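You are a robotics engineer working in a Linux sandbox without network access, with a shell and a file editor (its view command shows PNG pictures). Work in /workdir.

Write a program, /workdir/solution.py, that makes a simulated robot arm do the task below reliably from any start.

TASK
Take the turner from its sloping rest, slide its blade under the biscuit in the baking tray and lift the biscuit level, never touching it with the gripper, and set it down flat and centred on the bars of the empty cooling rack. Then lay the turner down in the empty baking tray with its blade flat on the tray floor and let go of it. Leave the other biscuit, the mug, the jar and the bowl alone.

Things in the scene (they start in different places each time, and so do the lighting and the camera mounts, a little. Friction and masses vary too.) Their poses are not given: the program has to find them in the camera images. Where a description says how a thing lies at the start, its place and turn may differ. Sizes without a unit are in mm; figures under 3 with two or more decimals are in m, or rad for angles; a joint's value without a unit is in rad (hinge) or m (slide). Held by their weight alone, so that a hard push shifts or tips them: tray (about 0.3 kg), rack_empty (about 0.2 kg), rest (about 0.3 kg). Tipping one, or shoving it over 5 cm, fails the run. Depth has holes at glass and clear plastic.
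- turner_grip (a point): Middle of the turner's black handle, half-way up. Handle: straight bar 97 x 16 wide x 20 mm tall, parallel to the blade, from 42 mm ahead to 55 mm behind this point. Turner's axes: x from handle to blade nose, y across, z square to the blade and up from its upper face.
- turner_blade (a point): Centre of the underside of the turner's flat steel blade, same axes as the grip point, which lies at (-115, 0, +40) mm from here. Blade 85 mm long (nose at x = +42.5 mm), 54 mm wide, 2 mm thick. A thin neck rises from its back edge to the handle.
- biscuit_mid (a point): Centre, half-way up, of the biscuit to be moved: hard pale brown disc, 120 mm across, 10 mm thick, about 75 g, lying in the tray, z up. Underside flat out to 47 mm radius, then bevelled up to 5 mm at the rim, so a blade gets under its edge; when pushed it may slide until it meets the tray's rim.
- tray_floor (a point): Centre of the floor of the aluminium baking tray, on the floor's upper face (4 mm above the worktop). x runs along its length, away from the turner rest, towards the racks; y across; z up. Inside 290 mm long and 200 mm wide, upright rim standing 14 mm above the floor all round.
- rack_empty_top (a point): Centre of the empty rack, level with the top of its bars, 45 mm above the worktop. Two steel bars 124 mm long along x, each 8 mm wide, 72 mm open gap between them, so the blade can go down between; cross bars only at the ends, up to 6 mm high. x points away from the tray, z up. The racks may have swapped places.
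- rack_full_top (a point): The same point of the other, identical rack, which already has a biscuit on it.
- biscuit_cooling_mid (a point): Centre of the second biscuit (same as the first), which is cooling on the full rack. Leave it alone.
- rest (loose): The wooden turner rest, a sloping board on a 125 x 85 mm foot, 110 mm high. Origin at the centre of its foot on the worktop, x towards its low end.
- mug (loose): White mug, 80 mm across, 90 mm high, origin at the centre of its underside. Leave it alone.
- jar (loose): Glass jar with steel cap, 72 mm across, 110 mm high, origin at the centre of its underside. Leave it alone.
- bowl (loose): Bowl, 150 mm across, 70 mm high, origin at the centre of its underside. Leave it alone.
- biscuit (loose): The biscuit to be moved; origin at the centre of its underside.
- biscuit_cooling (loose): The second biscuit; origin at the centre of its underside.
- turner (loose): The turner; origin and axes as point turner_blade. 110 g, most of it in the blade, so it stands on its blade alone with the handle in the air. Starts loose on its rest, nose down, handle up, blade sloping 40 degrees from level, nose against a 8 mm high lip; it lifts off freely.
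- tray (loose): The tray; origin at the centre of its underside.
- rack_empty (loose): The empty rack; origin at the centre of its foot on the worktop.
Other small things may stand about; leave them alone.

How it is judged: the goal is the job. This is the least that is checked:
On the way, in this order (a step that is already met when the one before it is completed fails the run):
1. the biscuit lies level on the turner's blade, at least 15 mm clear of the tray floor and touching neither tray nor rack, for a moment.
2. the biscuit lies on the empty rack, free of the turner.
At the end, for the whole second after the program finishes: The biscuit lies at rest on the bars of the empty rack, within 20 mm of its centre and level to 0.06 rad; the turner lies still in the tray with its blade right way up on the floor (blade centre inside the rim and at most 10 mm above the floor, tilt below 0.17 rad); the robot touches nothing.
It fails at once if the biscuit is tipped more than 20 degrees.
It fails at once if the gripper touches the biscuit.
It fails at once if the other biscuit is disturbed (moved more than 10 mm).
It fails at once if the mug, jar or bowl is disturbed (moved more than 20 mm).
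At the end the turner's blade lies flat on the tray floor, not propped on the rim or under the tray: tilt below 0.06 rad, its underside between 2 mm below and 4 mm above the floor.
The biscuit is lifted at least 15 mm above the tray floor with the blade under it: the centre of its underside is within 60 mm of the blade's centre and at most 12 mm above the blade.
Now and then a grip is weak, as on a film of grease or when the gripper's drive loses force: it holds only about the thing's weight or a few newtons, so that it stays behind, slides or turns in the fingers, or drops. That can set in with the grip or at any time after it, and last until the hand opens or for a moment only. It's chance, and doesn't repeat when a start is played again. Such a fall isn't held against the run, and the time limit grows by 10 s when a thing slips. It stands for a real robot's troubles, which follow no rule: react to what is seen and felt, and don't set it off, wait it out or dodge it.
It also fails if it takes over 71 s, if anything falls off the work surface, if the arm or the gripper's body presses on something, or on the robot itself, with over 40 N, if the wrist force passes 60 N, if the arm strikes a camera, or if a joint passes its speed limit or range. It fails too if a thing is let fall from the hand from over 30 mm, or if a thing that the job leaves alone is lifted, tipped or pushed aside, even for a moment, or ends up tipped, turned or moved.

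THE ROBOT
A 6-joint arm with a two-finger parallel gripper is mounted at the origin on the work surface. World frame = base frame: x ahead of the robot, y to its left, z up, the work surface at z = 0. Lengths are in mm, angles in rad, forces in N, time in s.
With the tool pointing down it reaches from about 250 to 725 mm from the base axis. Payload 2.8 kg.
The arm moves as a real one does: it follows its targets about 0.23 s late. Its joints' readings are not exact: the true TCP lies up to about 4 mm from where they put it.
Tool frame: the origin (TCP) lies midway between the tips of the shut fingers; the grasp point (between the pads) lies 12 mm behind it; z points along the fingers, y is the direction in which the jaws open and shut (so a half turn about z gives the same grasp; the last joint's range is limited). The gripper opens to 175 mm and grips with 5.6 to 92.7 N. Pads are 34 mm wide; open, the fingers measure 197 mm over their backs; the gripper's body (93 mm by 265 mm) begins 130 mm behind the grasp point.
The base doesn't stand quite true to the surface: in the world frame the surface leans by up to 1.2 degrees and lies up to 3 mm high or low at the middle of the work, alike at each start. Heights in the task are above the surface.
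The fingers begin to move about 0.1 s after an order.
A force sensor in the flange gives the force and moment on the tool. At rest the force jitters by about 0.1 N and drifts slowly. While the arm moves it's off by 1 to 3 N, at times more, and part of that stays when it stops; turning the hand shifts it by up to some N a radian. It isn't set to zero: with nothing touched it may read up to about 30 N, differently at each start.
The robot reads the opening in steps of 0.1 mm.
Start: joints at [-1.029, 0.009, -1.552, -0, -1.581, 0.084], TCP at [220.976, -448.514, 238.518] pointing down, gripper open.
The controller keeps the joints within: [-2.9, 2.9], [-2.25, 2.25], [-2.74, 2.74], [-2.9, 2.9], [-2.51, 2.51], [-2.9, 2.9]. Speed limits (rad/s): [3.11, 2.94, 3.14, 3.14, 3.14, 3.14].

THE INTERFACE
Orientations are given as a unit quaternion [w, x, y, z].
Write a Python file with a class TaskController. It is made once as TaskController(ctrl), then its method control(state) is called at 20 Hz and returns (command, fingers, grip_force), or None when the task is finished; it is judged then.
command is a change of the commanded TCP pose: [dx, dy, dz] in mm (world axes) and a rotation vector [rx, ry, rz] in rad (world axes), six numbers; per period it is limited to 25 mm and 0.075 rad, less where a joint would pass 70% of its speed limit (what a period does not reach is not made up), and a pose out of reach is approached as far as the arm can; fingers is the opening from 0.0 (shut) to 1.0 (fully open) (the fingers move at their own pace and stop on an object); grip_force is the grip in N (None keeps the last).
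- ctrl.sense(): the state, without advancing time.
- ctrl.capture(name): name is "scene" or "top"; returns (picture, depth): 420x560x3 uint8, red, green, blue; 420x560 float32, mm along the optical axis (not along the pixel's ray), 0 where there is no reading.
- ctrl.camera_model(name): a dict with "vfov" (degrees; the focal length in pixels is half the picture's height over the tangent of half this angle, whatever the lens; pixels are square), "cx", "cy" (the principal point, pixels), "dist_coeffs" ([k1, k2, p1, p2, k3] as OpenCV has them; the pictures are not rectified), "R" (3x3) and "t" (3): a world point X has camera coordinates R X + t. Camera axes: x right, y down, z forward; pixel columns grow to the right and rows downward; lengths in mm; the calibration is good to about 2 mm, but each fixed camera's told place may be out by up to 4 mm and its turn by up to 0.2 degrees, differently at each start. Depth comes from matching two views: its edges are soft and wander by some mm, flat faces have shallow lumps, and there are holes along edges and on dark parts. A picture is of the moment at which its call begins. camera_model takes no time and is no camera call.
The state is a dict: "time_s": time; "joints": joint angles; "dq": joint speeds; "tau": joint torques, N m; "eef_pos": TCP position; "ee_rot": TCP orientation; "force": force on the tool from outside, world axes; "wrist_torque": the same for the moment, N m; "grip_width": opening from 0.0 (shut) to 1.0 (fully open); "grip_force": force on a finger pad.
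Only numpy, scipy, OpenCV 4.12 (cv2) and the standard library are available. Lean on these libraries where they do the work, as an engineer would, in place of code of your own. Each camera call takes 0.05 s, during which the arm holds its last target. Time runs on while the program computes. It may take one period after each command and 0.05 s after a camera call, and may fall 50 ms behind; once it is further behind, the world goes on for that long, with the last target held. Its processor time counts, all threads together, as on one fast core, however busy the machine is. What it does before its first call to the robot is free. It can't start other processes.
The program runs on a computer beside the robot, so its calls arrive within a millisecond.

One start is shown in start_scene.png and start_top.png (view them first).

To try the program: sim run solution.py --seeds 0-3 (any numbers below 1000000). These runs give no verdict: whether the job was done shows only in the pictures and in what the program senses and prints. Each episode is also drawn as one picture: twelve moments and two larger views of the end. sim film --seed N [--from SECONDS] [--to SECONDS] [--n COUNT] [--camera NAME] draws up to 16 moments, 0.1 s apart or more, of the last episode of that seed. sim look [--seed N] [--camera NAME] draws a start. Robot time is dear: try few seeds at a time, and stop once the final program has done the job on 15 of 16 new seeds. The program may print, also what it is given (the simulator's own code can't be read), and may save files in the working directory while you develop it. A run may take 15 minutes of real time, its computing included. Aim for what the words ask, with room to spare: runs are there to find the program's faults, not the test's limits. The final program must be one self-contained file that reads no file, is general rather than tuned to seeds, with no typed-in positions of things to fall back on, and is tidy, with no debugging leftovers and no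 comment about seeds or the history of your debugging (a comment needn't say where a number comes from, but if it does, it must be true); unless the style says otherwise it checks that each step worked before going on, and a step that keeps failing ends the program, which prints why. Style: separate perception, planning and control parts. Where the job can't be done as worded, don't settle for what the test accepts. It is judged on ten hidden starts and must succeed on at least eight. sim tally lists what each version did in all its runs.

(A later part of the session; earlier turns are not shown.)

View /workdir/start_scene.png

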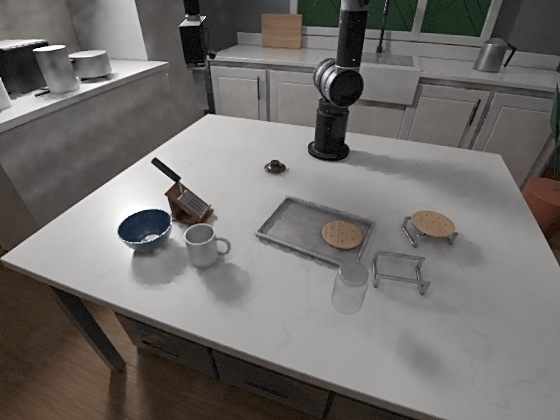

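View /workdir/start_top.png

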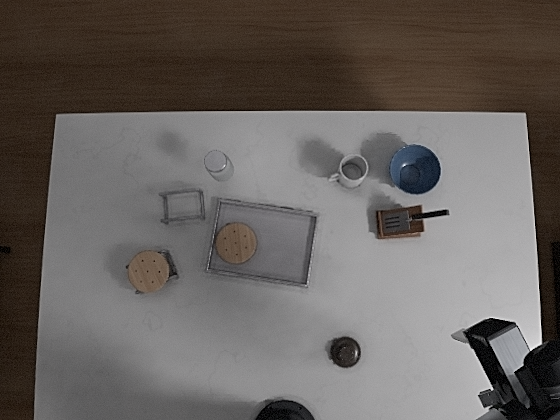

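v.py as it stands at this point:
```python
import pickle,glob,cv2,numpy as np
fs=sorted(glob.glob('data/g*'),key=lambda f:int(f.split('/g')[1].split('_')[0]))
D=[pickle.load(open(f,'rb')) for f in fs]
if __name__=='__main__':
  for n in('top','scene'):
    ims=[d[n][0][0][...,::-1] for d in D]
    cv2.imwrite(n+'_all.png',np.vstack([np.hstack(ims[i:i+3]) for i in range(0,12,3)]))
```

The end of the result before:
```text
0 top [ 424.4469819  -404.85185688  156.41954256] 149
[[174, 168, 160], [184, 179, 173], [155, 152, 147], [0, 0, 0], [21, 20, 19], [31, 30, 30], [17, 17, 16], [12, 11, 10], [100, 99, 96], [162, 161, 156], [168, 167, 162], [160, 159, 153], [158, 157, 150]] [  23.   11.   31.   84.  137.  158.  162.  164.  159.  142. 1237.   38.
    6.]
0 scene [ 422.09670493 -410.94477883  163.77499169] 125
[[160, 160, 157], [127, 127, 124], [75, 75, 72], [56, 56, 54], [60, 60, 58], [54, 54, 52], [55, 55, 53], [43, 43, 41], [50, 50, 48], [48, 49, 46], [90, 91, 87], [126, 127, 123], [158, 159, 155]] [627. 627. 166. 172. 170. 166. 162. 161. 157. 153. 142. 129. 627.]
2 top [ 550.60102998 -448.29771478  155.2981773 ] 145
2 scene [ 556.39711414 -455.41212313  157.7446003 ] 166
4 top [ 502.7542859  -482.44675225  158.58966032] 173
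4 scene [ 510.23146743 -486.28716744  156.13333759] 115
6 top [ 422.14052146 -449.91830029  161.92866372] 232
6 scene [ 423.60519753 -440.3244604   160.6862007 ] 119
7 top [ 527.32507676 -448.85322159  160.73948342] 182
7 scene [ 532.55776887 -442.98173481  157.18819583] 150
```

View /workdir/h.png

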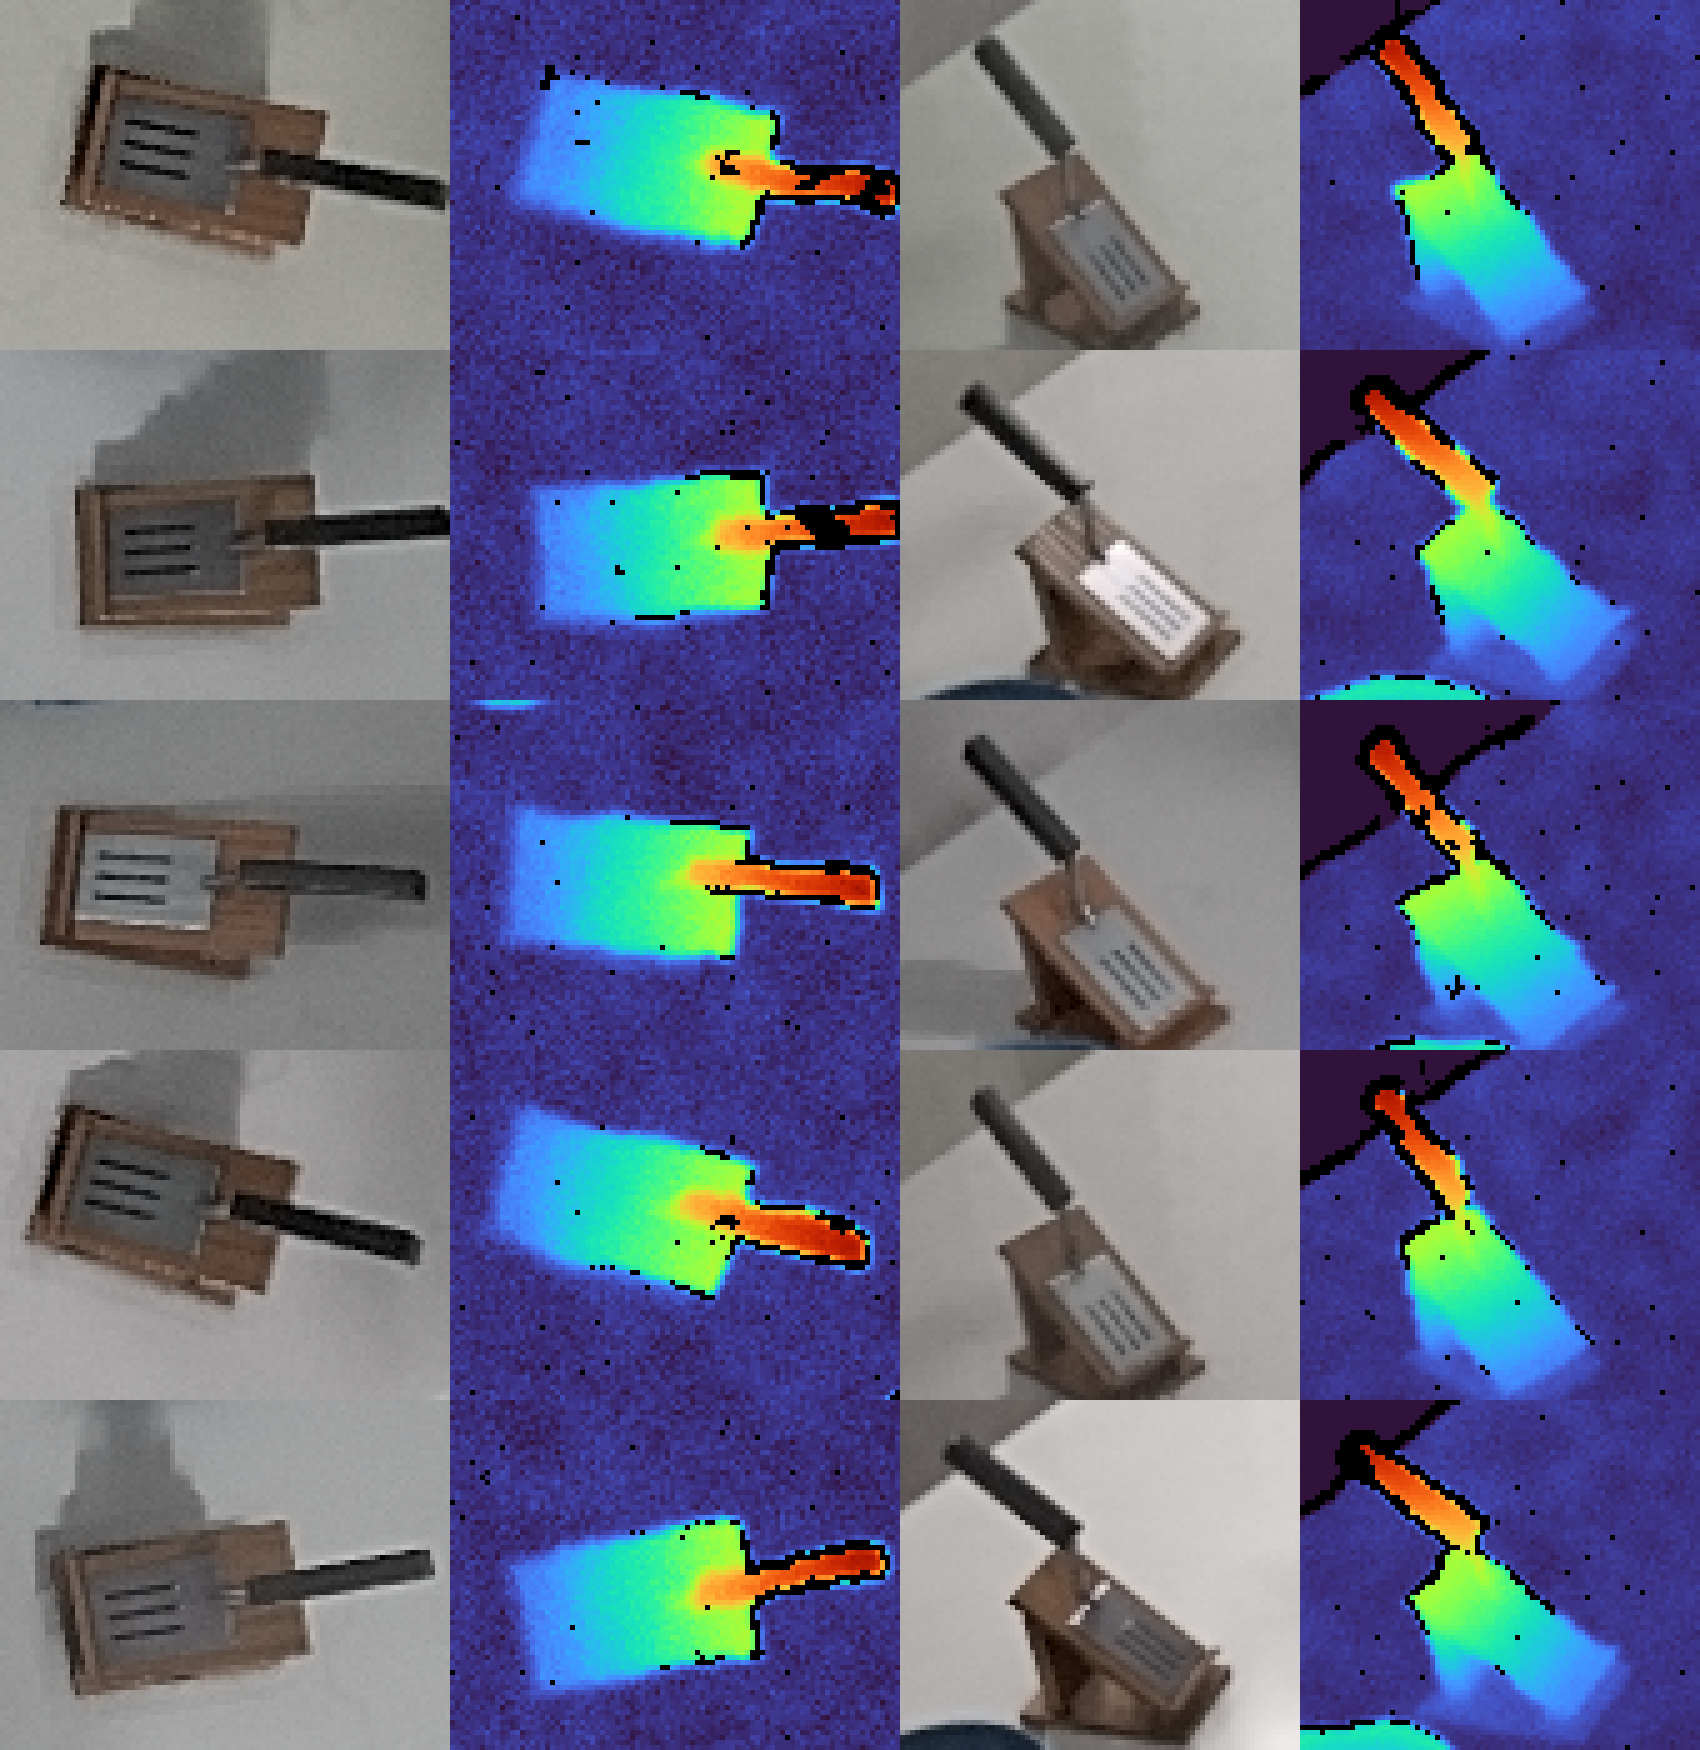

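```bash
cd /workdir; cat > p1_head.py <<'E'
"""Move a biscuit from a baking tray to a cooling rack with a turner.

The file has four parts: perception, planning, control and the task sequence.
Lengths are in mm. Poses are 4x4 matrices in the table frame, which is the base
frame tilted and shifted so that the worktop is the plane z = 0.
"""
from collections import deque

import cv2
import numpy as np
from scipy import ndimage, optimize
from scipy.spatial.transform import Rotation

cv2.setNumThreads(1)

PERIOD = 0.05
FULL_OPENING = 175.0
PAD_SETBACK = 12.0

BLADE_HALF_LENGTH, BLADE_HALF_WIDTH, BLADE_THICKNESS = 42.5, 27.0, 2.0
HANDLE_CENTRE = np.array([-121.5, 0.0, 40.0])
HANDLE_SIZE = np.array([97.0, 16.0, 20.0])
GRIP_POINT = np.array([-115.0, 0.0, 40.0])
NOSE = np.array([BLADE_HALF_LENGTH, 0.0, 0.0])
REST_SLOPE = np.radians(40.0)

BISCUIT_RADIUS, BISCUIT_THICKNESS = 60.0, 10.0
TRAY_HALF_LENGTH, TRAY_HALF_WIDTH, TRAY_FLOOR, TRAY_RIM = 145.0, 100.0, 4.0, 18.0
RACK_HALF_LENGTH, RACK_BAR_OFFSET, RACK_TOP = 62.0, 40.0, 45.0


class Failure(Exception):
    """A step did not work."""


def pose(position=(0.0, 0.0, 0.0), yaw=0.0, pitch=0.0, roll=0.0):
    """A pose from a position and angles; a positive pitch lowers the x axis."""
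    matrix = np.eye(4)
    matrix[:3, :3] = Rotation.from_euler("ZYX", [yaw, pitch, roll]).as_matrix()
    matrix[:3, 3] = position
    return matrix


def apply(matrix, points):
    return np.asarray(points) @ matrix[:3, :3].T + matrix[:3, 3]


def inverse(matrix):
    return np.linalg.inv(matrix)


def yaw_of(matrix):
    return np.arctan2(-matrix[0, 1], matrix[1, 1])


def pitch_of(matrix):
    return np.arctan2(-matrix[2, 0], matrix[2, 2])


def grid(xs, ys, zs):
    return np.stack(np.meshgrid(xs, ys, zs), -1).reshape(-1, 3).astype(float)


def turn_between(a, b):
    """The smallest rotation that takes direction a to direction b."""
    return Rotation.align_vectors([b], [a])[0].as_matrix()


E
cat > p2_perc.py <<'E'
# ---------------------------------------------------------------- perception

MAP_ORIGIN = np.array([170.0, -660.0])
MAP_STEP = 3.0
MAP_SHAPE = (250, 440)


def map_index(points):
    return ((np.asarray(points)[..., :2] - MAP_ORIGIN) / MAP_STEP).T


def on_map(points):
    cells = (points[..., :2] - MAP_ORIGIN) / MAP_STEP
    return np.all((cells >= 0) & (cells <= np.array(MAP_SHAPE) - 1), axis=-1)


def sample(image, pixels):
    """Bilinear samples of an image at (column, row) positions."""
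    return ndimage.map_coordinates(image, [pixels[..., 1], pixels[..., 0]], order=1, mode="nearest")


class Camera:
    """A fixed RGB-D camera; `pose` maps its axes to the frame in use."""

    def __init__(self, ctrl, name):
        self.ctrl, self.name = ctrl, name
        model = ctrl.camera_model(name)
        height, width = 420, 560
        focal = height / 2 / np.tan(np.radians(model["vfov"]) / 2)
        self.matrix = np.array([[focal, 0, model["cx"]], [0, focal, model["cy"]], [0, 0, 1]])
        self.distortion = np.asarray(model["dist_coeffs"], float)
        pixels = np.stack(np.meshgrid(np.arange(width), np.arange(height)), -1).astype(np.float32)
        rays = cv2.undistortPoints(pixels.reshape(-1, 1, 2), self.matrix, self.distortion)
        self.rays = np.dstack([rays.reshape(height, width, 2), np.ones((height, width), np.float32)])
        self.pose = np.eye(4)
        self.pose[:3, :3] = np.transpose(model["R"])
        self.pose[:3, 3] = -self.pose[:3, :3] @ model["t"]
        self.white = np.ones(3, np.float32)

    def look(self, frames=1):
        return View(self, [self.ctrl.capture(self.name) for _ in range(frames)])

    def project(self, points):
        """Pixels and depths of points."""
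        local = apply(inverse(self.pose), points)
        zero = np.zeros(3)
        pixels = cv2.projectPoints(local.reshape(-1, 3), zero, zero, self.matrix, self.distortion)[0]
        return pixels.reshape(local.shape[:-1] + (2,)), local[..., 2]

    def rectify(self, image, height):
        """The image as it falls on the map's grid at the given height."""
        cell_to_point = np.array([[0, MAP_STEP, MAP_ORIGIN[0]], [MAP_STEP, 0, MAP_ORIGIN[1]],
                                  [0, 0, height], [0, 0, 1]])
        homography = inverse(self.pose)[:3] @ cell_to_point
        maps = cv2.initUndistortRectifyMap(self.matrix, self.distortion, inverse(homography),
                                           np.eye(3), MAP_SHAPE[::-1], cv2.CV_32FC1)
        return cv2.remap(image.astype(np.float32), *maps, cv2.INTER_LINEAR)


class View:
    """The mean of some pictures from one camera."""

    def __init__(self, camera, frames):
        self.camera = camera
        self.picture = sum(picture.astype(np.float32) for picture, _ in frames) / len(frames)
        readings = sum((depth > 0).astype(np.float32) for _, depth in frames)
        self.valid = readings > 0
        self.depth = sum(depth for _, depth in frames) / np.maximum(readings, 1)

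    def points(self):
        local = self.camera.rays * self.depth[..., None]
        return cv2.transform(local, self.camera.pose[:3])

    def heights(self):
        """Height per pixel, with holes filled from their neighbours."""
        heights = np.where(self.valid, self.points()[..., 2], 0).astype(np.float32)
        weight = cv2.blur(self.valid.astype(np.float32), (3, 3))
        return np.where(self.valid, heights, cv2.blur(heights, (3, 3)) / np.maximum(weight, 0.1))

    def balanced(self):
        """Red, green and blue as shares of the worktop's."""
        return cv2.split(self.picture / self.camera.white)

    def brownness(self):
        red, green, blue = self.balanced()
        return (red - blue) / (red + green + blue + 0.3)

    def blackness(self):
        red, _, blue = self.balanced()
        return -np.log(np.maximum(red, blue) + np.abs(red - blue) + 0.25)

    def depth_errors(self, points):
        """How far behind each point the seen surface is; NaN where nothing is read."""
        pixels, depths = self.camera.project(points)
        columns, rows = np.clip(np.rint(pixels), 0, np.array(self.depth.shape[::-1]) - 1).astype(int).T
        return np.where(self.valid[rows, columns], self.depth[rows, columns] - depths, np.nan)


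def level_cameras(views):
    """Fit the worktop, move the cameras to the table frame and return that frame's pose."""
    planes = []
    for view in views:
        points = view.points()[::3, ::3]
        near = view.valid[::3, ::3] & on_map(points) & (np.abs(points[..., 2]) < 25)
        points = points[near].astype(float)
        design = np.c_[points[:, :2], np.ones(len(points))]
        inliers = np.ones(len(points), bool)
        for tolerance in (10, 5, 3, 3):
            plane = np.linalg.lstsq(design[inliers], points[inliers, 2], rcond=None)[0]
            inliers = np.abs(design @ plane - points[:, 2]) < tolerance
        view.camera.white = np.median(view.picture[::3, ::3][near][inliers], axis=0)
        normal = np.array([-plane[0], -plane[1], 1.0])
        planes.append((normal / np.linalg.norm(normal), points[inliers].mean(axis=0)))
    table = np.eye(4)
    table[:3, :3] = turn_between([0, 0, 1], np.mean([normal for normal, _ in planes], axis=0))
    table[2, 3] = np.mean([point @ table[:3, 2] for _, point in planes]) / table[2, 2]
    for view, (normal, point) in zip(views, planes):
        camera = view.camera
        altitude = (camera.pose[:3, 3] - point) @ normal
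        camera.pose[:3, :3] = turn_between(normal, table[:3, 2]) @ camera.pose[:3, :3]
        camera.pose = inverse(table) @ camera.pose
        camera.pose[2, 3] = altitude
    return table


def outline_edges(camera, feature, corners, reach, contrast):
    """Search across the outline of a convex body for places where `feature` drops.

    Returns, for each edge found, the weights that mix the corners into the
    outline point, the pixel found and the outward normal; and the share found.
    """
    pixels, _ = camera.project(corners)
    hull = cv2.convexHull(pixels.astype(np.float32), returnPoints=False).ravel()
    weights, normals = [], []
    for a, b in zip(hull, np.roll(hull, -1)):
        side = pixels[b] - pixels[a]
        length = np.linalg.norm(side)
        count = int(round(length / 1.5))
        for step in range(count):
            mix = np.zeros(len(corners))
            mix[b] = (step + 0.5) / count
            mix[a] = 1 - mix[b]
            weights.append(mix)
            normals.append([side[1] / length, -side[0] / length])
    weights, normals = np.array(weights), np.array(normals)
    offsets = np.arange(-reach, reach + 0.01, 0.25)
    centres = weights @ pixels
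    lines = centres[:, None] + offsets[:, None] * normals[:, None]
    drop = sample(feature, lines - 0.8 * normals[:, None]) - sample(feature, lines + 0.8 * normals[:, None])
    best = drop.argmax(axis=1)
    found = (drop.max(axis=1) > contrast) & (best > 0) & (best < len(offsets) - 1)
    edges = centres + offsets[best, None] * normals
    return weights[found], edges[found], normals[found], found.mean()


def fit_outline(features, corners_of, guess, slack, contrast):
    """Fit the parameters of a convex body to its outline in (camera, feature image) pairs.

    `slack` says how far each parameter may well be from the guess.
    Returns the parameters and, per camera, the share of the outline that fits.
    """
    guess = np.array(guess, float)
    params = guess
    for reach in (4.0, 3.0, 2.0):
        edges = [outline_edges(camera, image, corners_of(params), reach, contrast) for camera, image in features]

        def misfits(trial):
            corners = corners_of(trial)
            return [np.sum((weights @ camera.project(corners)[0] - pixels) * normals, axis=1)
                    for (camera, _), (weights, pixels, normals, _) in zip(features, edges)]

        params = optimize.least_squares(lambda trial: np.concatenate(misfits(trial) + [(trial - guess) / slack]),
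                                        params, x_scale=slack, loss="soft_l1", f_scale=0.5, max_nfev=8).x
    shares = [edge[3] * np.sum(np.abs(misfit) < 1.2) / max(len(misfit), 1)
              for edge, misfit in zip(edges, misfits(params))]
    return params, shares


def biscuit_top(centre):
    angles = np.linspace(0, 2 * np.pi, 32, endpoint=False)
    rim = BISCUIT_RADIUS * np.c_[np.cos(angles), np.sin(angles), np.zeros(len(angles))]
    return rim + centre


def refine_biscuit(views, top_centre):
    """Centre of the upper face of a level biscuit of known height, and the share of its rim seen."""
    def corners(xy):
        rim = biscuit_top([*xy, top_centre[2]])
        return np.vstack([rim, rim - [0, 0, BISCUIT_THICKNESS / 2]])

    features = [(view.camera, view.brownness()) for view in views]
    xy, shares = fit_outline(features, corners, top_centre[:2], np.array([30.0, 30.0]), 0.02)
    return np.array([*xy, top_centre[2]]), max(shares)


def find_biscuit(view, top_height, near=None, within=np.inf, avoid=None):
    """Centre of the upper face of a biscuit that lies at the given height, or None."""
    likely = (view.brownness() > 0.05) & (np.abs(view.heights() - top_height) < 8)
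    size = 2 * int(BISCUIT_RADIUS / MAP_STEP) + 1
    disc = cv2.getStructuringElement(cv2.MORPH_ELLIPSE, (size, size)).astype(np.float32)
    cover = cv2.filter2D(view.camera.rectify(likely, top_height), -1, disc / disc.sum(),
                         borderType=cv2.BORDER_CONSTANT)
    places = np.moveaxis(np.indices(MAP_SHAPE), 0, -1) * MAP_STEP + MAP_ORIGIN
    if near is not None:
        cover[np.linalg.norm(places - near[:2], axis=-1) > within] = 0
    if avoid is not None:
        cover[np.linalg.norm(places - avoid[:2], axis=-1) < 1.5 * BISCUIT_RADIUS] = 0
    if cover.max() < 0.55:
        return None
    place = places[np.unravel_index(cover.argmax(), MAP_SHAPE)]
    return refine_biscuit([view], [*place, top_height])[0]


def register_cameras(views, biscuits):
    """Shift the cameras sideways until they agree on where the biscuits are."""
    fits = [[refine_biscuit([view], biscuit) for view in views] for biscuit in biscuits]
    places = [[place for place, _ in fit] for fit in fits if min(share for _, share in fit) > 0.6]
    if places:
        seen = np.mean(places, axis=0)
        for view, place in zip(views, seen):
            view.camera.pose[:3, 3] += seen.mean(axis=0) - place


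def find_ridges(views, height, segments, name):
    """Pose of a thing whose thin top edges, `segments`, stand at `height`.

    The thing looks the same after a half turn; its x axis is given leftwards (+y).
    """
    maps = []
    for view in views:
        heights = view.heights()
        raised = np.clip(np.minimum(heights, 3 * height - 1.6 * heights) / height, 0, 1)
        raised = view.camera.rectify(raised, height - 2)
        maps.append(cv2.GaussianBlur(raised, (0, 0), 0.8) - cv2.GaussianBlur(raised, (0, 0), 3.0))
    ridges = np.mean(maps, axis=0)
    model = np.vstack([np.linspace([*a, 0], [*b, 0], int(np.hypot(*np.subtract(b, a)) / 2)) for a, b in segments])
    radius = int(np.linalg.norm(model, axis=1).max() / MAP_STEP) + 2
    trials = []
    for yaw in np.pi / 2 + np.radians(np.arange(-60, 61, 3)):
        kernel = np.zeros((2 * radius + 1,) * 2, np.float32)
        cells = np.rint(apply(pose(yaw=yaw), model)[:, :2] / MAP_STEP).astype(int) + radius
        np.add.at(kernel, tuple(cells.T), 1 / len(model))
        scores = cv2.filter2D(ridges, -1, kernel, borderType=cv2.BORDER_CONSTANT)
        cell = np.unravel_index(scores.argmax(), MAP_SHAPE)
        trials.append((scores.max(), *(MAP_ORIGIN + MAP_STEP * np.array(cell)), yaw))

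    def cost(trial):
        points = apply(pose([*trial[:2], 0], trial[2]), model)
        return -ndimage.map_coordinates(ridges, map_index(points), order=1).mean()

    guess = np.array(max(trials)[1:])
    simplex = guess + np.vstack([np.zeros(3), np.diag([2.0, 2.0, 0.02])])
    fit = optimize.minimize(cost, guess, method="Nelder-Mead", options={"initial_simplex": simplex, "xatol": 0.02})
    if -fit.fun < 0.1:
        raise Failure(f"the {name} is not to be seen")
    DBG.append(-fit.fun)
    return pose([*fit.x[:2], 0], fit.x[2])


def find_tray(views):
    x, y = TRAY_HALF_LENGTH + 2, TRAY_HALF_WIDTH + 2
    corners = [(x, y), (-x, y), (-x, -y), (x, -y)]
    return find_ridges(views, TRAY_RIM, list(zip(corners, corners[1:] + corners[:1])), "tray")


def find_empty_rack(views):
    bars = [((-RACK_HALF_LENGTH, y), (RACK_HALF_LENGTH, y)) for y in (-RACK_BAR_OFFSET, RACK_BAR_OFFSET)]
    return find_ridges(views, RACK_TOP, bars, "empty rack")


def height_map(view):
    """The greatest height seen over each cell of the map."""
    points = view.points()[view.valid]
    points = points[on_map(points)]
    heights = np.zeros(MAP_SHAPE, np.float32)
    np.maximum.at(heights, tuple(np.rint(map_index(points)).astype(int)), points[:, 2])
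    return heights


def handle_corners(params):
    """Corners of the handle, whose long edges are rounded, for (centre, yaw, pitch)."""
    x, y, z = HANDLE_SIZE / 2
    corners = np.vstack([grid([-x, x], [-y, y], [3 - z, z - 3]), grid([-x, x], [3 - y, y - 3], [-z, z])])
    return apply(pose(params[:3], *params[3:]), corners)


def handle_candidates(views):
    """Centres and axes of the black, handle-sized clusters of points above the worktop."""
    clouds = []
    for view in views:
        points = view.points()
        steady = cv2.morphologyEx(view.depth, cv2.MORPH_GRADIENT, np.ones((2, 2), np.uint8)) < 20
        points = points[view.valid & steady & (view.blackness() > 0.2)]
        clouds.append(points[on_map(points) & (points[:, 2] > 8) & (points[:, 2] < 280)])
    points = np.vstack(clouds).astype(float)
    if not len(points):
        return
    cells = ((points - points.min(axis=0)) / 12).astype(int)
    filled = np.zeros(cells.max(axis=0) + 1, bool)
    filled[tuple(cells.T)] = True
    labels = ndimage.label(filled, np.ones((3, 3, 3)))[0][tuple(cells.T)]
    for label in np.flatnonzero(np.bincount(labels) >= 20):
        cluster = points[labels == label]
        for _ in range(2):
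            centre = cluster.mean(axis=0)
            axes = np.linalg.svd(cluster - centre, full_matrices=False)[2]
            local = (cluster - centre) @ axes.T
            aside = np.linalg.norm(local[:, 1:], axis=1)
            cluster = cluster[aside <= np.percentile(aside, 85)]
        low, high = np.percentile(local[:, 0], [1, 99])
        if 50 < high - low < 125 and np.median(aside) < 12:
            yield centre + axes[0] * (low + high) / 2 - [0, 0, 5], axes[0]


def find_turner(views, heading):
    """Pose of the loose, upright turner, or None. If it lies flat, its nose is taken to be towards `heading`."""
    features = [(view.camera, view.blackness()) for view in views]
    best, best_share = None, 0.5
    for centre, axis in handle_candidates(views):
        if (-axis[2] if abs(axis[2]) > 0.35 else axis @ heading) < 0:
            axis = -axis
        params = [*centre, np.arctan2(axis[1], axis[0]), -np.arcsin(axis[2])]
        for _ in range(2):
            params, shares = fit_outline(features, handle_corners, params, np.array([15, 15, 15, 0.3, 0.3]), 0.15)
        DBG.append(np.round(shares,2))
        if np.mean(shares) > best_share:
            best, best_share = pose(params[:3], *params[3:]) @ pose(-HANDLE_CENTRE), np.mean(shares)
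    return best


DBG=[]
E
cat > t1.py <<'E'
from v import D
import time
exec(open('p1_head.py').read()+open('p2_perc.py').read())
np.set_printoptions(precision=1,suppress=True,linewidth=200)
class C:
    def __init__(s,d): s.d=d;s.k=0
    def camera_model(s,n): return s.d[n+'_m']
    def capture(s,n): s.k+=1;return s.d[n][s.k%4]
ims=[]
for i,d in enumerate(D):
    DBG.clear();t=time.process_time();c=C(d);cams=[Camera(c,n) for n in('top','scene')];V=[k.look(3) for k in cams]
    T=level_cameras(V)
    b=find_biscuit(V[0],14);b2=find_biscuit(V[0],55)
    dd=[refine_biscuit([V[1]],x)[0]-x for x in(b,b2)]
    register_cameras(V,[b,b2]);b,sh=refine_biscuit(V,b)
    tray=find_tray(V);rack=find_empty_rack(V);tu=find_turner(V,np.array([0,1,0]));t=time.process_time()-t
    print(i,'%.2f'%t,dd,'b',apply(inverse(tray),b),'tray',tray[:2,3],'%.1f'%np.degrees(yaw_of(tray)),'rack',rack[:2,3],'%.1f'%np.degrees(yaw_of(rack)),'other',apply(inverse(rack),b2),DBG)
    o=[]
    for f,r in((find_tray,tray),(find_empty_rack,rack)):
        x=inverse(f(V[:1]))@f(V[1:]);o+=[x[:2,3],np.degrees([yaw_of(x)])]
    print('    ',o,'turner',apply(tu,GRIP_POINT),np.degrees([yaw_of(tu),pitch_of(tu)]),apply(tu,NOSE))
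    row=[]
    for v in V:
        im=cv2.resize(v.picture.astype('u1')[...,::-1],None,fx=3,fy=3,interpolation=cv2.INTER_CUBIC)
        for P in (biscuit_top(b),apply(tray,grid([-145,145],[-100,100],[18])),apply(rack,grid([-62,62],[-40,40],[45])),apply(tu,grid([-42.5,42.5],[-27,27],[2])),apply(tu,HANDLE_CENTRE+grid([-.5,.5],[-.5,.5],[-.5,.5])*HANDLE_SIZE)):
            cv2.polylines(im,[cv2.convexHull(np.rint(v.camera.project(P)[0]*3+1).astype('i4'))],True,(0,255,0))
        row.append(im[450:1000,350:1500] if v is V[0] else im[370:920,450:1400])
    ims.append(np.hstack(row))
cv2.imwrite('h.png',np.vstack(ims[:4]))
E
python3 t1.py
```

View /workdir/h.png

```text
0 5.25 [array([-6.7, -3.8,  0. ]), array([-4.9, -2.2,  0. ])] b [72.8 26.1 14. ] tray [480.4  33. ] 81.5 rack [567.6 363.3] 99.4 other [-218.4  -92.8   55. ] [np.float64(0.21221810579299927), np.float64(0.3245376944541931), array([0.6, 0.2])]
Traceback (most recent call last):
  File "/workdir/t1.py", line 21, in <module>
    print('    ',o,'turner',apply(tu,GRIP_POINT),np.degrees([yaw_of(tu),pitch_of(tu)]),apply(tu,NOSE))
                            ~~~~~^^^^^^^^^^^^^^^
  File "<string>", line 45, in apply
TypeError: 'NoneType' object is not subscriptable
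```

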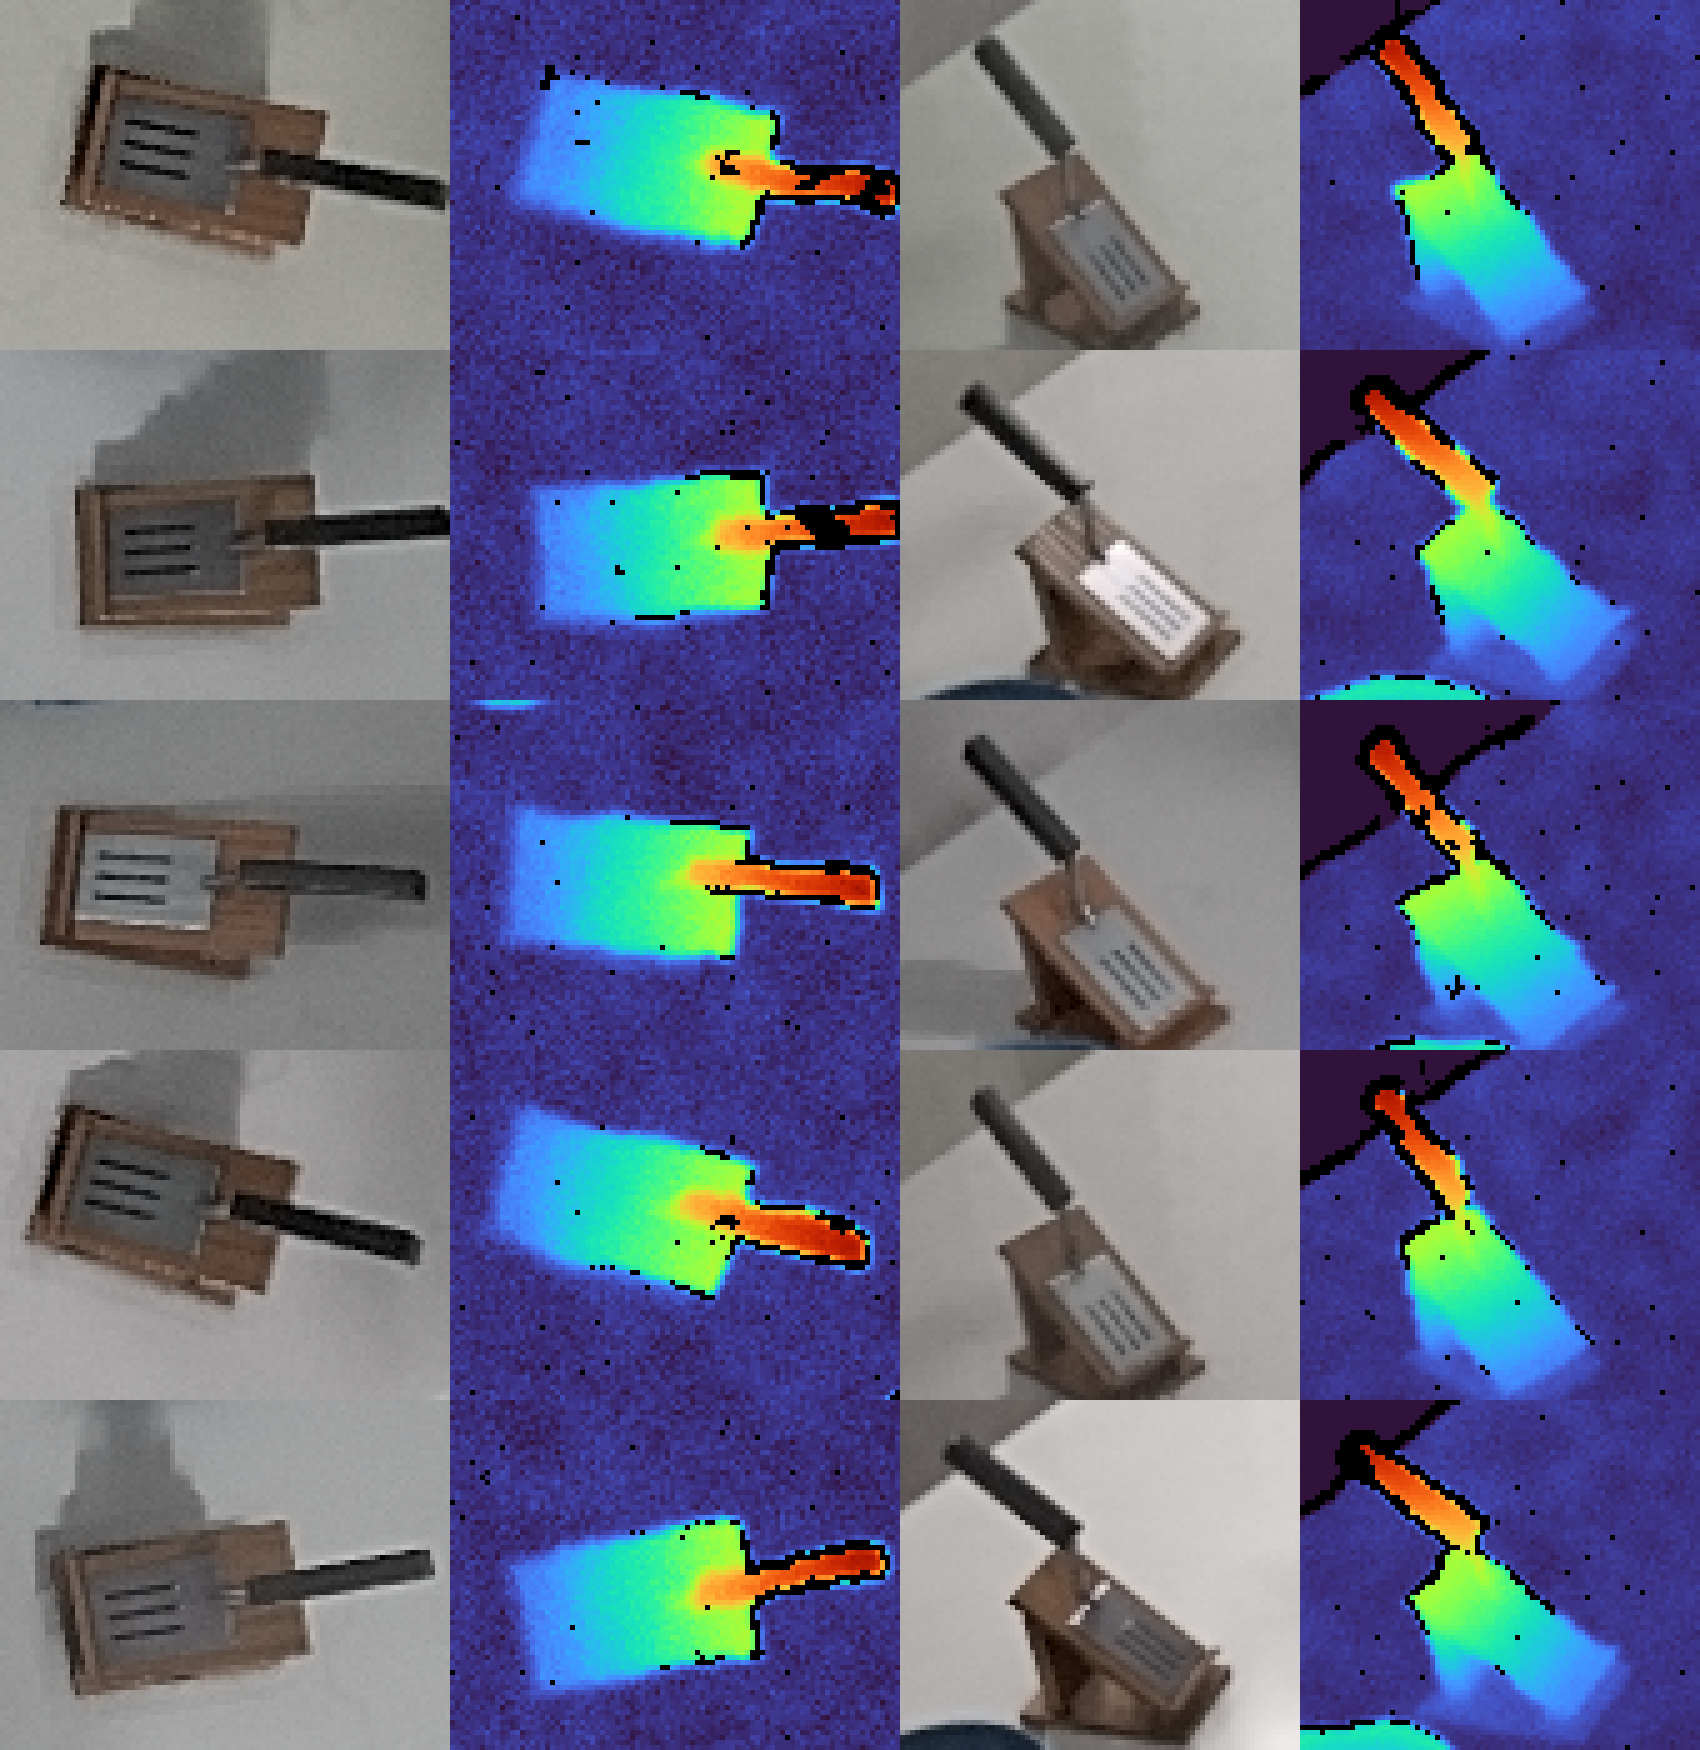

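```bash
cd /workdir; cat > t2.py <<'E'
exec(open('t1.py').read().split('ims=[]')[0])
rows=[]
for i,d in enumerate(D):
    c=C(d);cams=[Camera(c,n) for n in('top','scene')];V=[k.look(3) for k in cams];T=level_cameras(V)
    row=[]
    for v in V:
        P=v.points();m=v.valid&on_map(P)&(P[...,2]>125)&(P[...,2]<220)&(P[...,0]>380)
        r,u=[int(np.median(a)) for a in np.nonzero(m)]
        sl=np.s_[r-35:r+35,u-60:u+30] if v is V[0] else np.s_[r-20:r+50,u-25:u+55]
        B=v.blackness();print(i,np.percentile(B[m],[25,50,75]).round(2).tolist(),end=' ')
        row.append(cv2.applyColorMap(np.clip((B[sl]+.3)*255/1.5,0,255).astype('u1'),cv2.COLORMAP_TURBO))
    print([(a.round(),b.round(2).tolist()) for a,b in handle_candidates(V)])
    rows.append(np.hstack(row))
cv2.imwrite('h.png',cv2.resize(np.vstack([np.hstack(rows[i:i+3]) for i in(0,3,6,9)]),None,fx=3.5,fy=3.5,interpolation=cv2.INTER_NEAREST))
import cProfile
cProfile.run('cams=[Camera(c,n) for n in("top","scene")];V=[k.look(3) for k in cams];T=level_cameras(V);b=find_biscuit(V[0],14);b2=find_biscuit(V[0],55);register_cameras(V,[b,b2]);find_tray(V);find_empty_rack(V);find_turner(V,np.array([0,1,0]))',sort='cumtime')
E
OMP_NUM_THREADS=1 python3 t2.py | head -50
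```

View /workdir/h.png

```text
0 [0.55, 0.8, 1.0] 0 [0.3, 0.41, 0.48] [(array([ 782., -162.,   11.]), [-0.34, -0.93, 0.12])]
1 [0.52, 0.64, 0.74] 1 [0.36, 0.54, 0.79] [(array([ 408., -382.,  162.]), [-0.27, -0.73, 0.63]), (array([589., 181.,  30.]), [0.14, -0.91, -0.39]), (array([580., 262.,  23.]), [-0.13, -0.71, 0.69]), (array([669., 193.,  31.]), [-0.02, -1.0, 0.04]), (array([ 752., -204.,    8.]), [-0.7, -0.71, 0.12])]
2 [0.67, 0.84, 1.0] 2 [0.2, 0.66, 0.92] [(array([376., 172.,  23.]), [0.25, -0.71, -0.66]), (array([451., 206.,  31.]), [-0.11, 0.97, 0.2])]
3 [0.57, 0.78, 0.9] 3 [-0.02, 0.46, 0.63] [(array([471., 220.,  11.]), [-0.96, -0.29, -0.04]), (array([524., 345.,  20.]), [-0.21, 0.96, 0.17]), (array([ 558., -339.,  162.]), [0.02, -0.77, 0.63]), (array([602., 366.,  31.]), [-0.22, 0.97, 0.09]), (array([871., 166.,  97.]), [0.87, 0.49, -0.0])]
4 [0.44, 0.51, 0.59] 4 [0.57, 0.64, 0.89] [(array([ 509., -479.,  155.]), [-0.17, -0.68, 0.71]), (array([581., 273.,  11.]), [-1.0, -0.06, 0.01])]
5 [0.46, 0.75, 0.84] 5 [0.32, 0.57, 0.84] [(array([501., 333.,  23.]), [-0.08, 1.0, -0.0]), (array([580., 335.,  32.]), [0.06, -0.99, -0.16])]
6 [0.61, 0.89, 1.02] 6 [0.32, 0.47, 0.59] [(array([786., 210., 104.]), [-0.98, -0.14, 0.1])]
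7 [0.37, 0.44, 0.52] 7 [0.6, 0.65, 0.71] [(array([ 233., -159.,   10.]), [-0.85, 0.53, 0.02]), (array([374.,  43.,   5.]), [-0.04, -1.0, -0.05]), (array([472., 213.,   7.]), [-1.0, 0.04, 0.02]), (array([ 532., -450.,  161.]), [-0.13, 0.76, -0.63]), (array([ 671., -416.,   55.]), [-0.3, 0.95, -0.08]), (array([ 739., -249.,   72.]), [-0.72, 0.7, -0.04]), (array([ 786., -240.,    8.]), [-0.28, -0.96, 0.04])]
8 [0.69, 0.88, 1.02] 8 [0.41, 0.47, 0.52] [(array([439., 271.,   8.]), [-0.97, -0.2, -0.11]), (array([617.,  72.,   6.]), [-0.09, 1.0, 0.03])]
9 [0.51, 0.71, 0.8] 9 [0.36, 0.44, 0.66] [(array([415., 204.,  28.]), [-0.2, 0.75, 0.63]), (array([ 484., -469.,  164.]), [-0.28, -0.72, 0.64]), (array([ 510., -410.,   51.]), [-0.23, -0.68, 0.7]), (array([ 750., -392.,   29.]), [0.74, -0.67, -0.08]), (array([ 773., -193.,   11.]), [-0.19, 0.97, 0.17])]
10 [0.55, 0.71, 0.82] 10 [-0.37, 0.78, 0.95] [(array([ 443., -333.,  162.]), [-0.02, 0.77, -0.63]), (array([ 727., -402.,   13.]), [0.93, 0.02, 0.38])]
11 [0.43, 0.74, 0.92] 11 [0.05, 0.36, 0.49] [(array([ 239., -170.,    9.]), [-0.03, 1.0, 0.03]), (array([487., -48.,   6.]), [-0.1, -0.99, -0.02]), (array([525., 111.,   5.]), [-0.92, -0.4, -0.03]), (array([ 581., -351.,   50.]), [-0.05, 0.77, -0.64]), (array([ 583., -411.,  161.]), [-0.02, 0.77, -0.63]), (array([629., 255.,  12.]), [-0.9, -0.42, 0.06]), (array([ 781., -294.,   13.]), [-0.84, -0.53, -0.11])]
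         493485 function calls (493069 primitive calls) in 6.468 seconds

   Ordered by: cumulative time

   ncalls  tottime  percall  cumtime  percall filename:lineno(function)
        1    0.001    0.001    6.468    6.468 {built-in method builtins.exec}
        1    0.000    0.000    6.468    6.468 <string>:1(<module>)
        2    0.023    0.011    3.082    1.541 <string>:292(find_ridges)
       84    3.068    0.037    3.068    0.037 {filter2D}
       16    0.004    0.000    2.948    0.184 <string>:224(fit_outline)
       48    0.002    0.000    2.672    0.056 _util.py:684(inner)
       48    0.007    0.000    2.669    0.056 least_squares.py:266(least_squares)
        1    0.001    0.001    2.640    2.640 <string>:383(find_turner)
       48    0.001    0.000    2.227    0.046 trf.py:113(trf)
       48    0.028    0.001    2.225    0.046 trf.py:415(trf_no_bounds)
     1432    0.013    0.000    2.122    0.001 _differentiable_functions.py:413(__call__)
     1432    0.005    0.000    2.102    0.001 least_squares.py:262(__call__)
     1432    0.032    0.000    2.097    0.001 <string>:240(<lambda>)
     1448    0.102    0.000    2.084    0.001 <string>:235(misfits)
      274    0.025    0.000    1.923    0.007 _numdiff.py:278(approx_derivative)
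        1    0.000    0.000    1.916    1.916 <string>:334(find_empty_rack)
      274    0.026    0.000    1.817    0.007 _numdiff.py:663(_dense_difference)
     1145    0.021    0.000    1.770    0.002 _numdiff.py:871(__call__)
      274    0.002    0.000    1.638    0.006 _differentiable_functions.py:739(jac)
      274    0.004    0.000    1.626    0.006 _differentiable_functions.py:702(_update_jac)
      226    0.008    0.000    1.619    0.007 _differentiable_functions.py:438(__call__)
        1    0.000    0.000    1.166    1.166 <string>:328(find_tray)
     2738    0.045    0.000    1.087    0.000 <string>:111(project)
     1272    0.072    0.000    0.830    0.001 <string>:348(handle_corners)
     2738    0.761    0.000    0.761    0.000 {projectPoints}
     2544    0.034    0.000    0.491    0.000 <string>:60(grid)
        6    0.000    0.000    0.433    0.072 <string>:253(refine_biscuit)
      561    0.003    0.000    0.423    0.001 _differentiable_functions.py:696(_update_fun)
       48    0.006    0.000    0.406    0.008 _differentiable_functions.py:533(__init__)
     2546    0.071    0.000    0.381    0.000 _function_base_impl.py:5134(meshgrid)
      287    0.002    0.000    0.379    0.001 _differentiable_functions.py:732(fun)
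        2    0.005    0.003    0.342    0.171 <string>:264(find_biscuit)
        1    0.000    0.000    0.271    0.271 <string>:282(register_cameras)
Traceback (most recent call last):
  File "/workdir/t2.py", line 16, in <module>
    cProfile.run('cams=[Camera(c,n) for n in("top","scene")];V=[k.look(3) for k in cams];T=level_cameras(V);b=find_biscuit(V[0],14);b2=find_biscuit(V[0],55);register_cameras(V,[b,b2]);find_tray(V);find_empty_rack(V);find_turner(V,np.array([0,1,0]))',sort='cumtime')
    ~~~~~~~~~~~~^^^^^^^^^^^^^^^^^^^^^^^^^^^^^^^^^^^^^^^^^^^^^^^^^^^^^^^^^^^^^^^^^^^^^^^^^^^^^^^^^^^^^^^^^^^^^^^^^^^^^^^^^^^^^^^^^^^^^^^^^^^^^^^^^^^^^^^^^^^^^^^^^^^^^^^^^^^^^^^^^^^^^^^^^^^^^^^^^^^^^^^^^^^^^^^^^^^^^^^^^^^^^^^^^^^^^^^^^^^^^^^^^^^^^^^^^^^^^^^^^^^^^^^^^
BrokenPipeError: [Errno 32] Broken pipe
```

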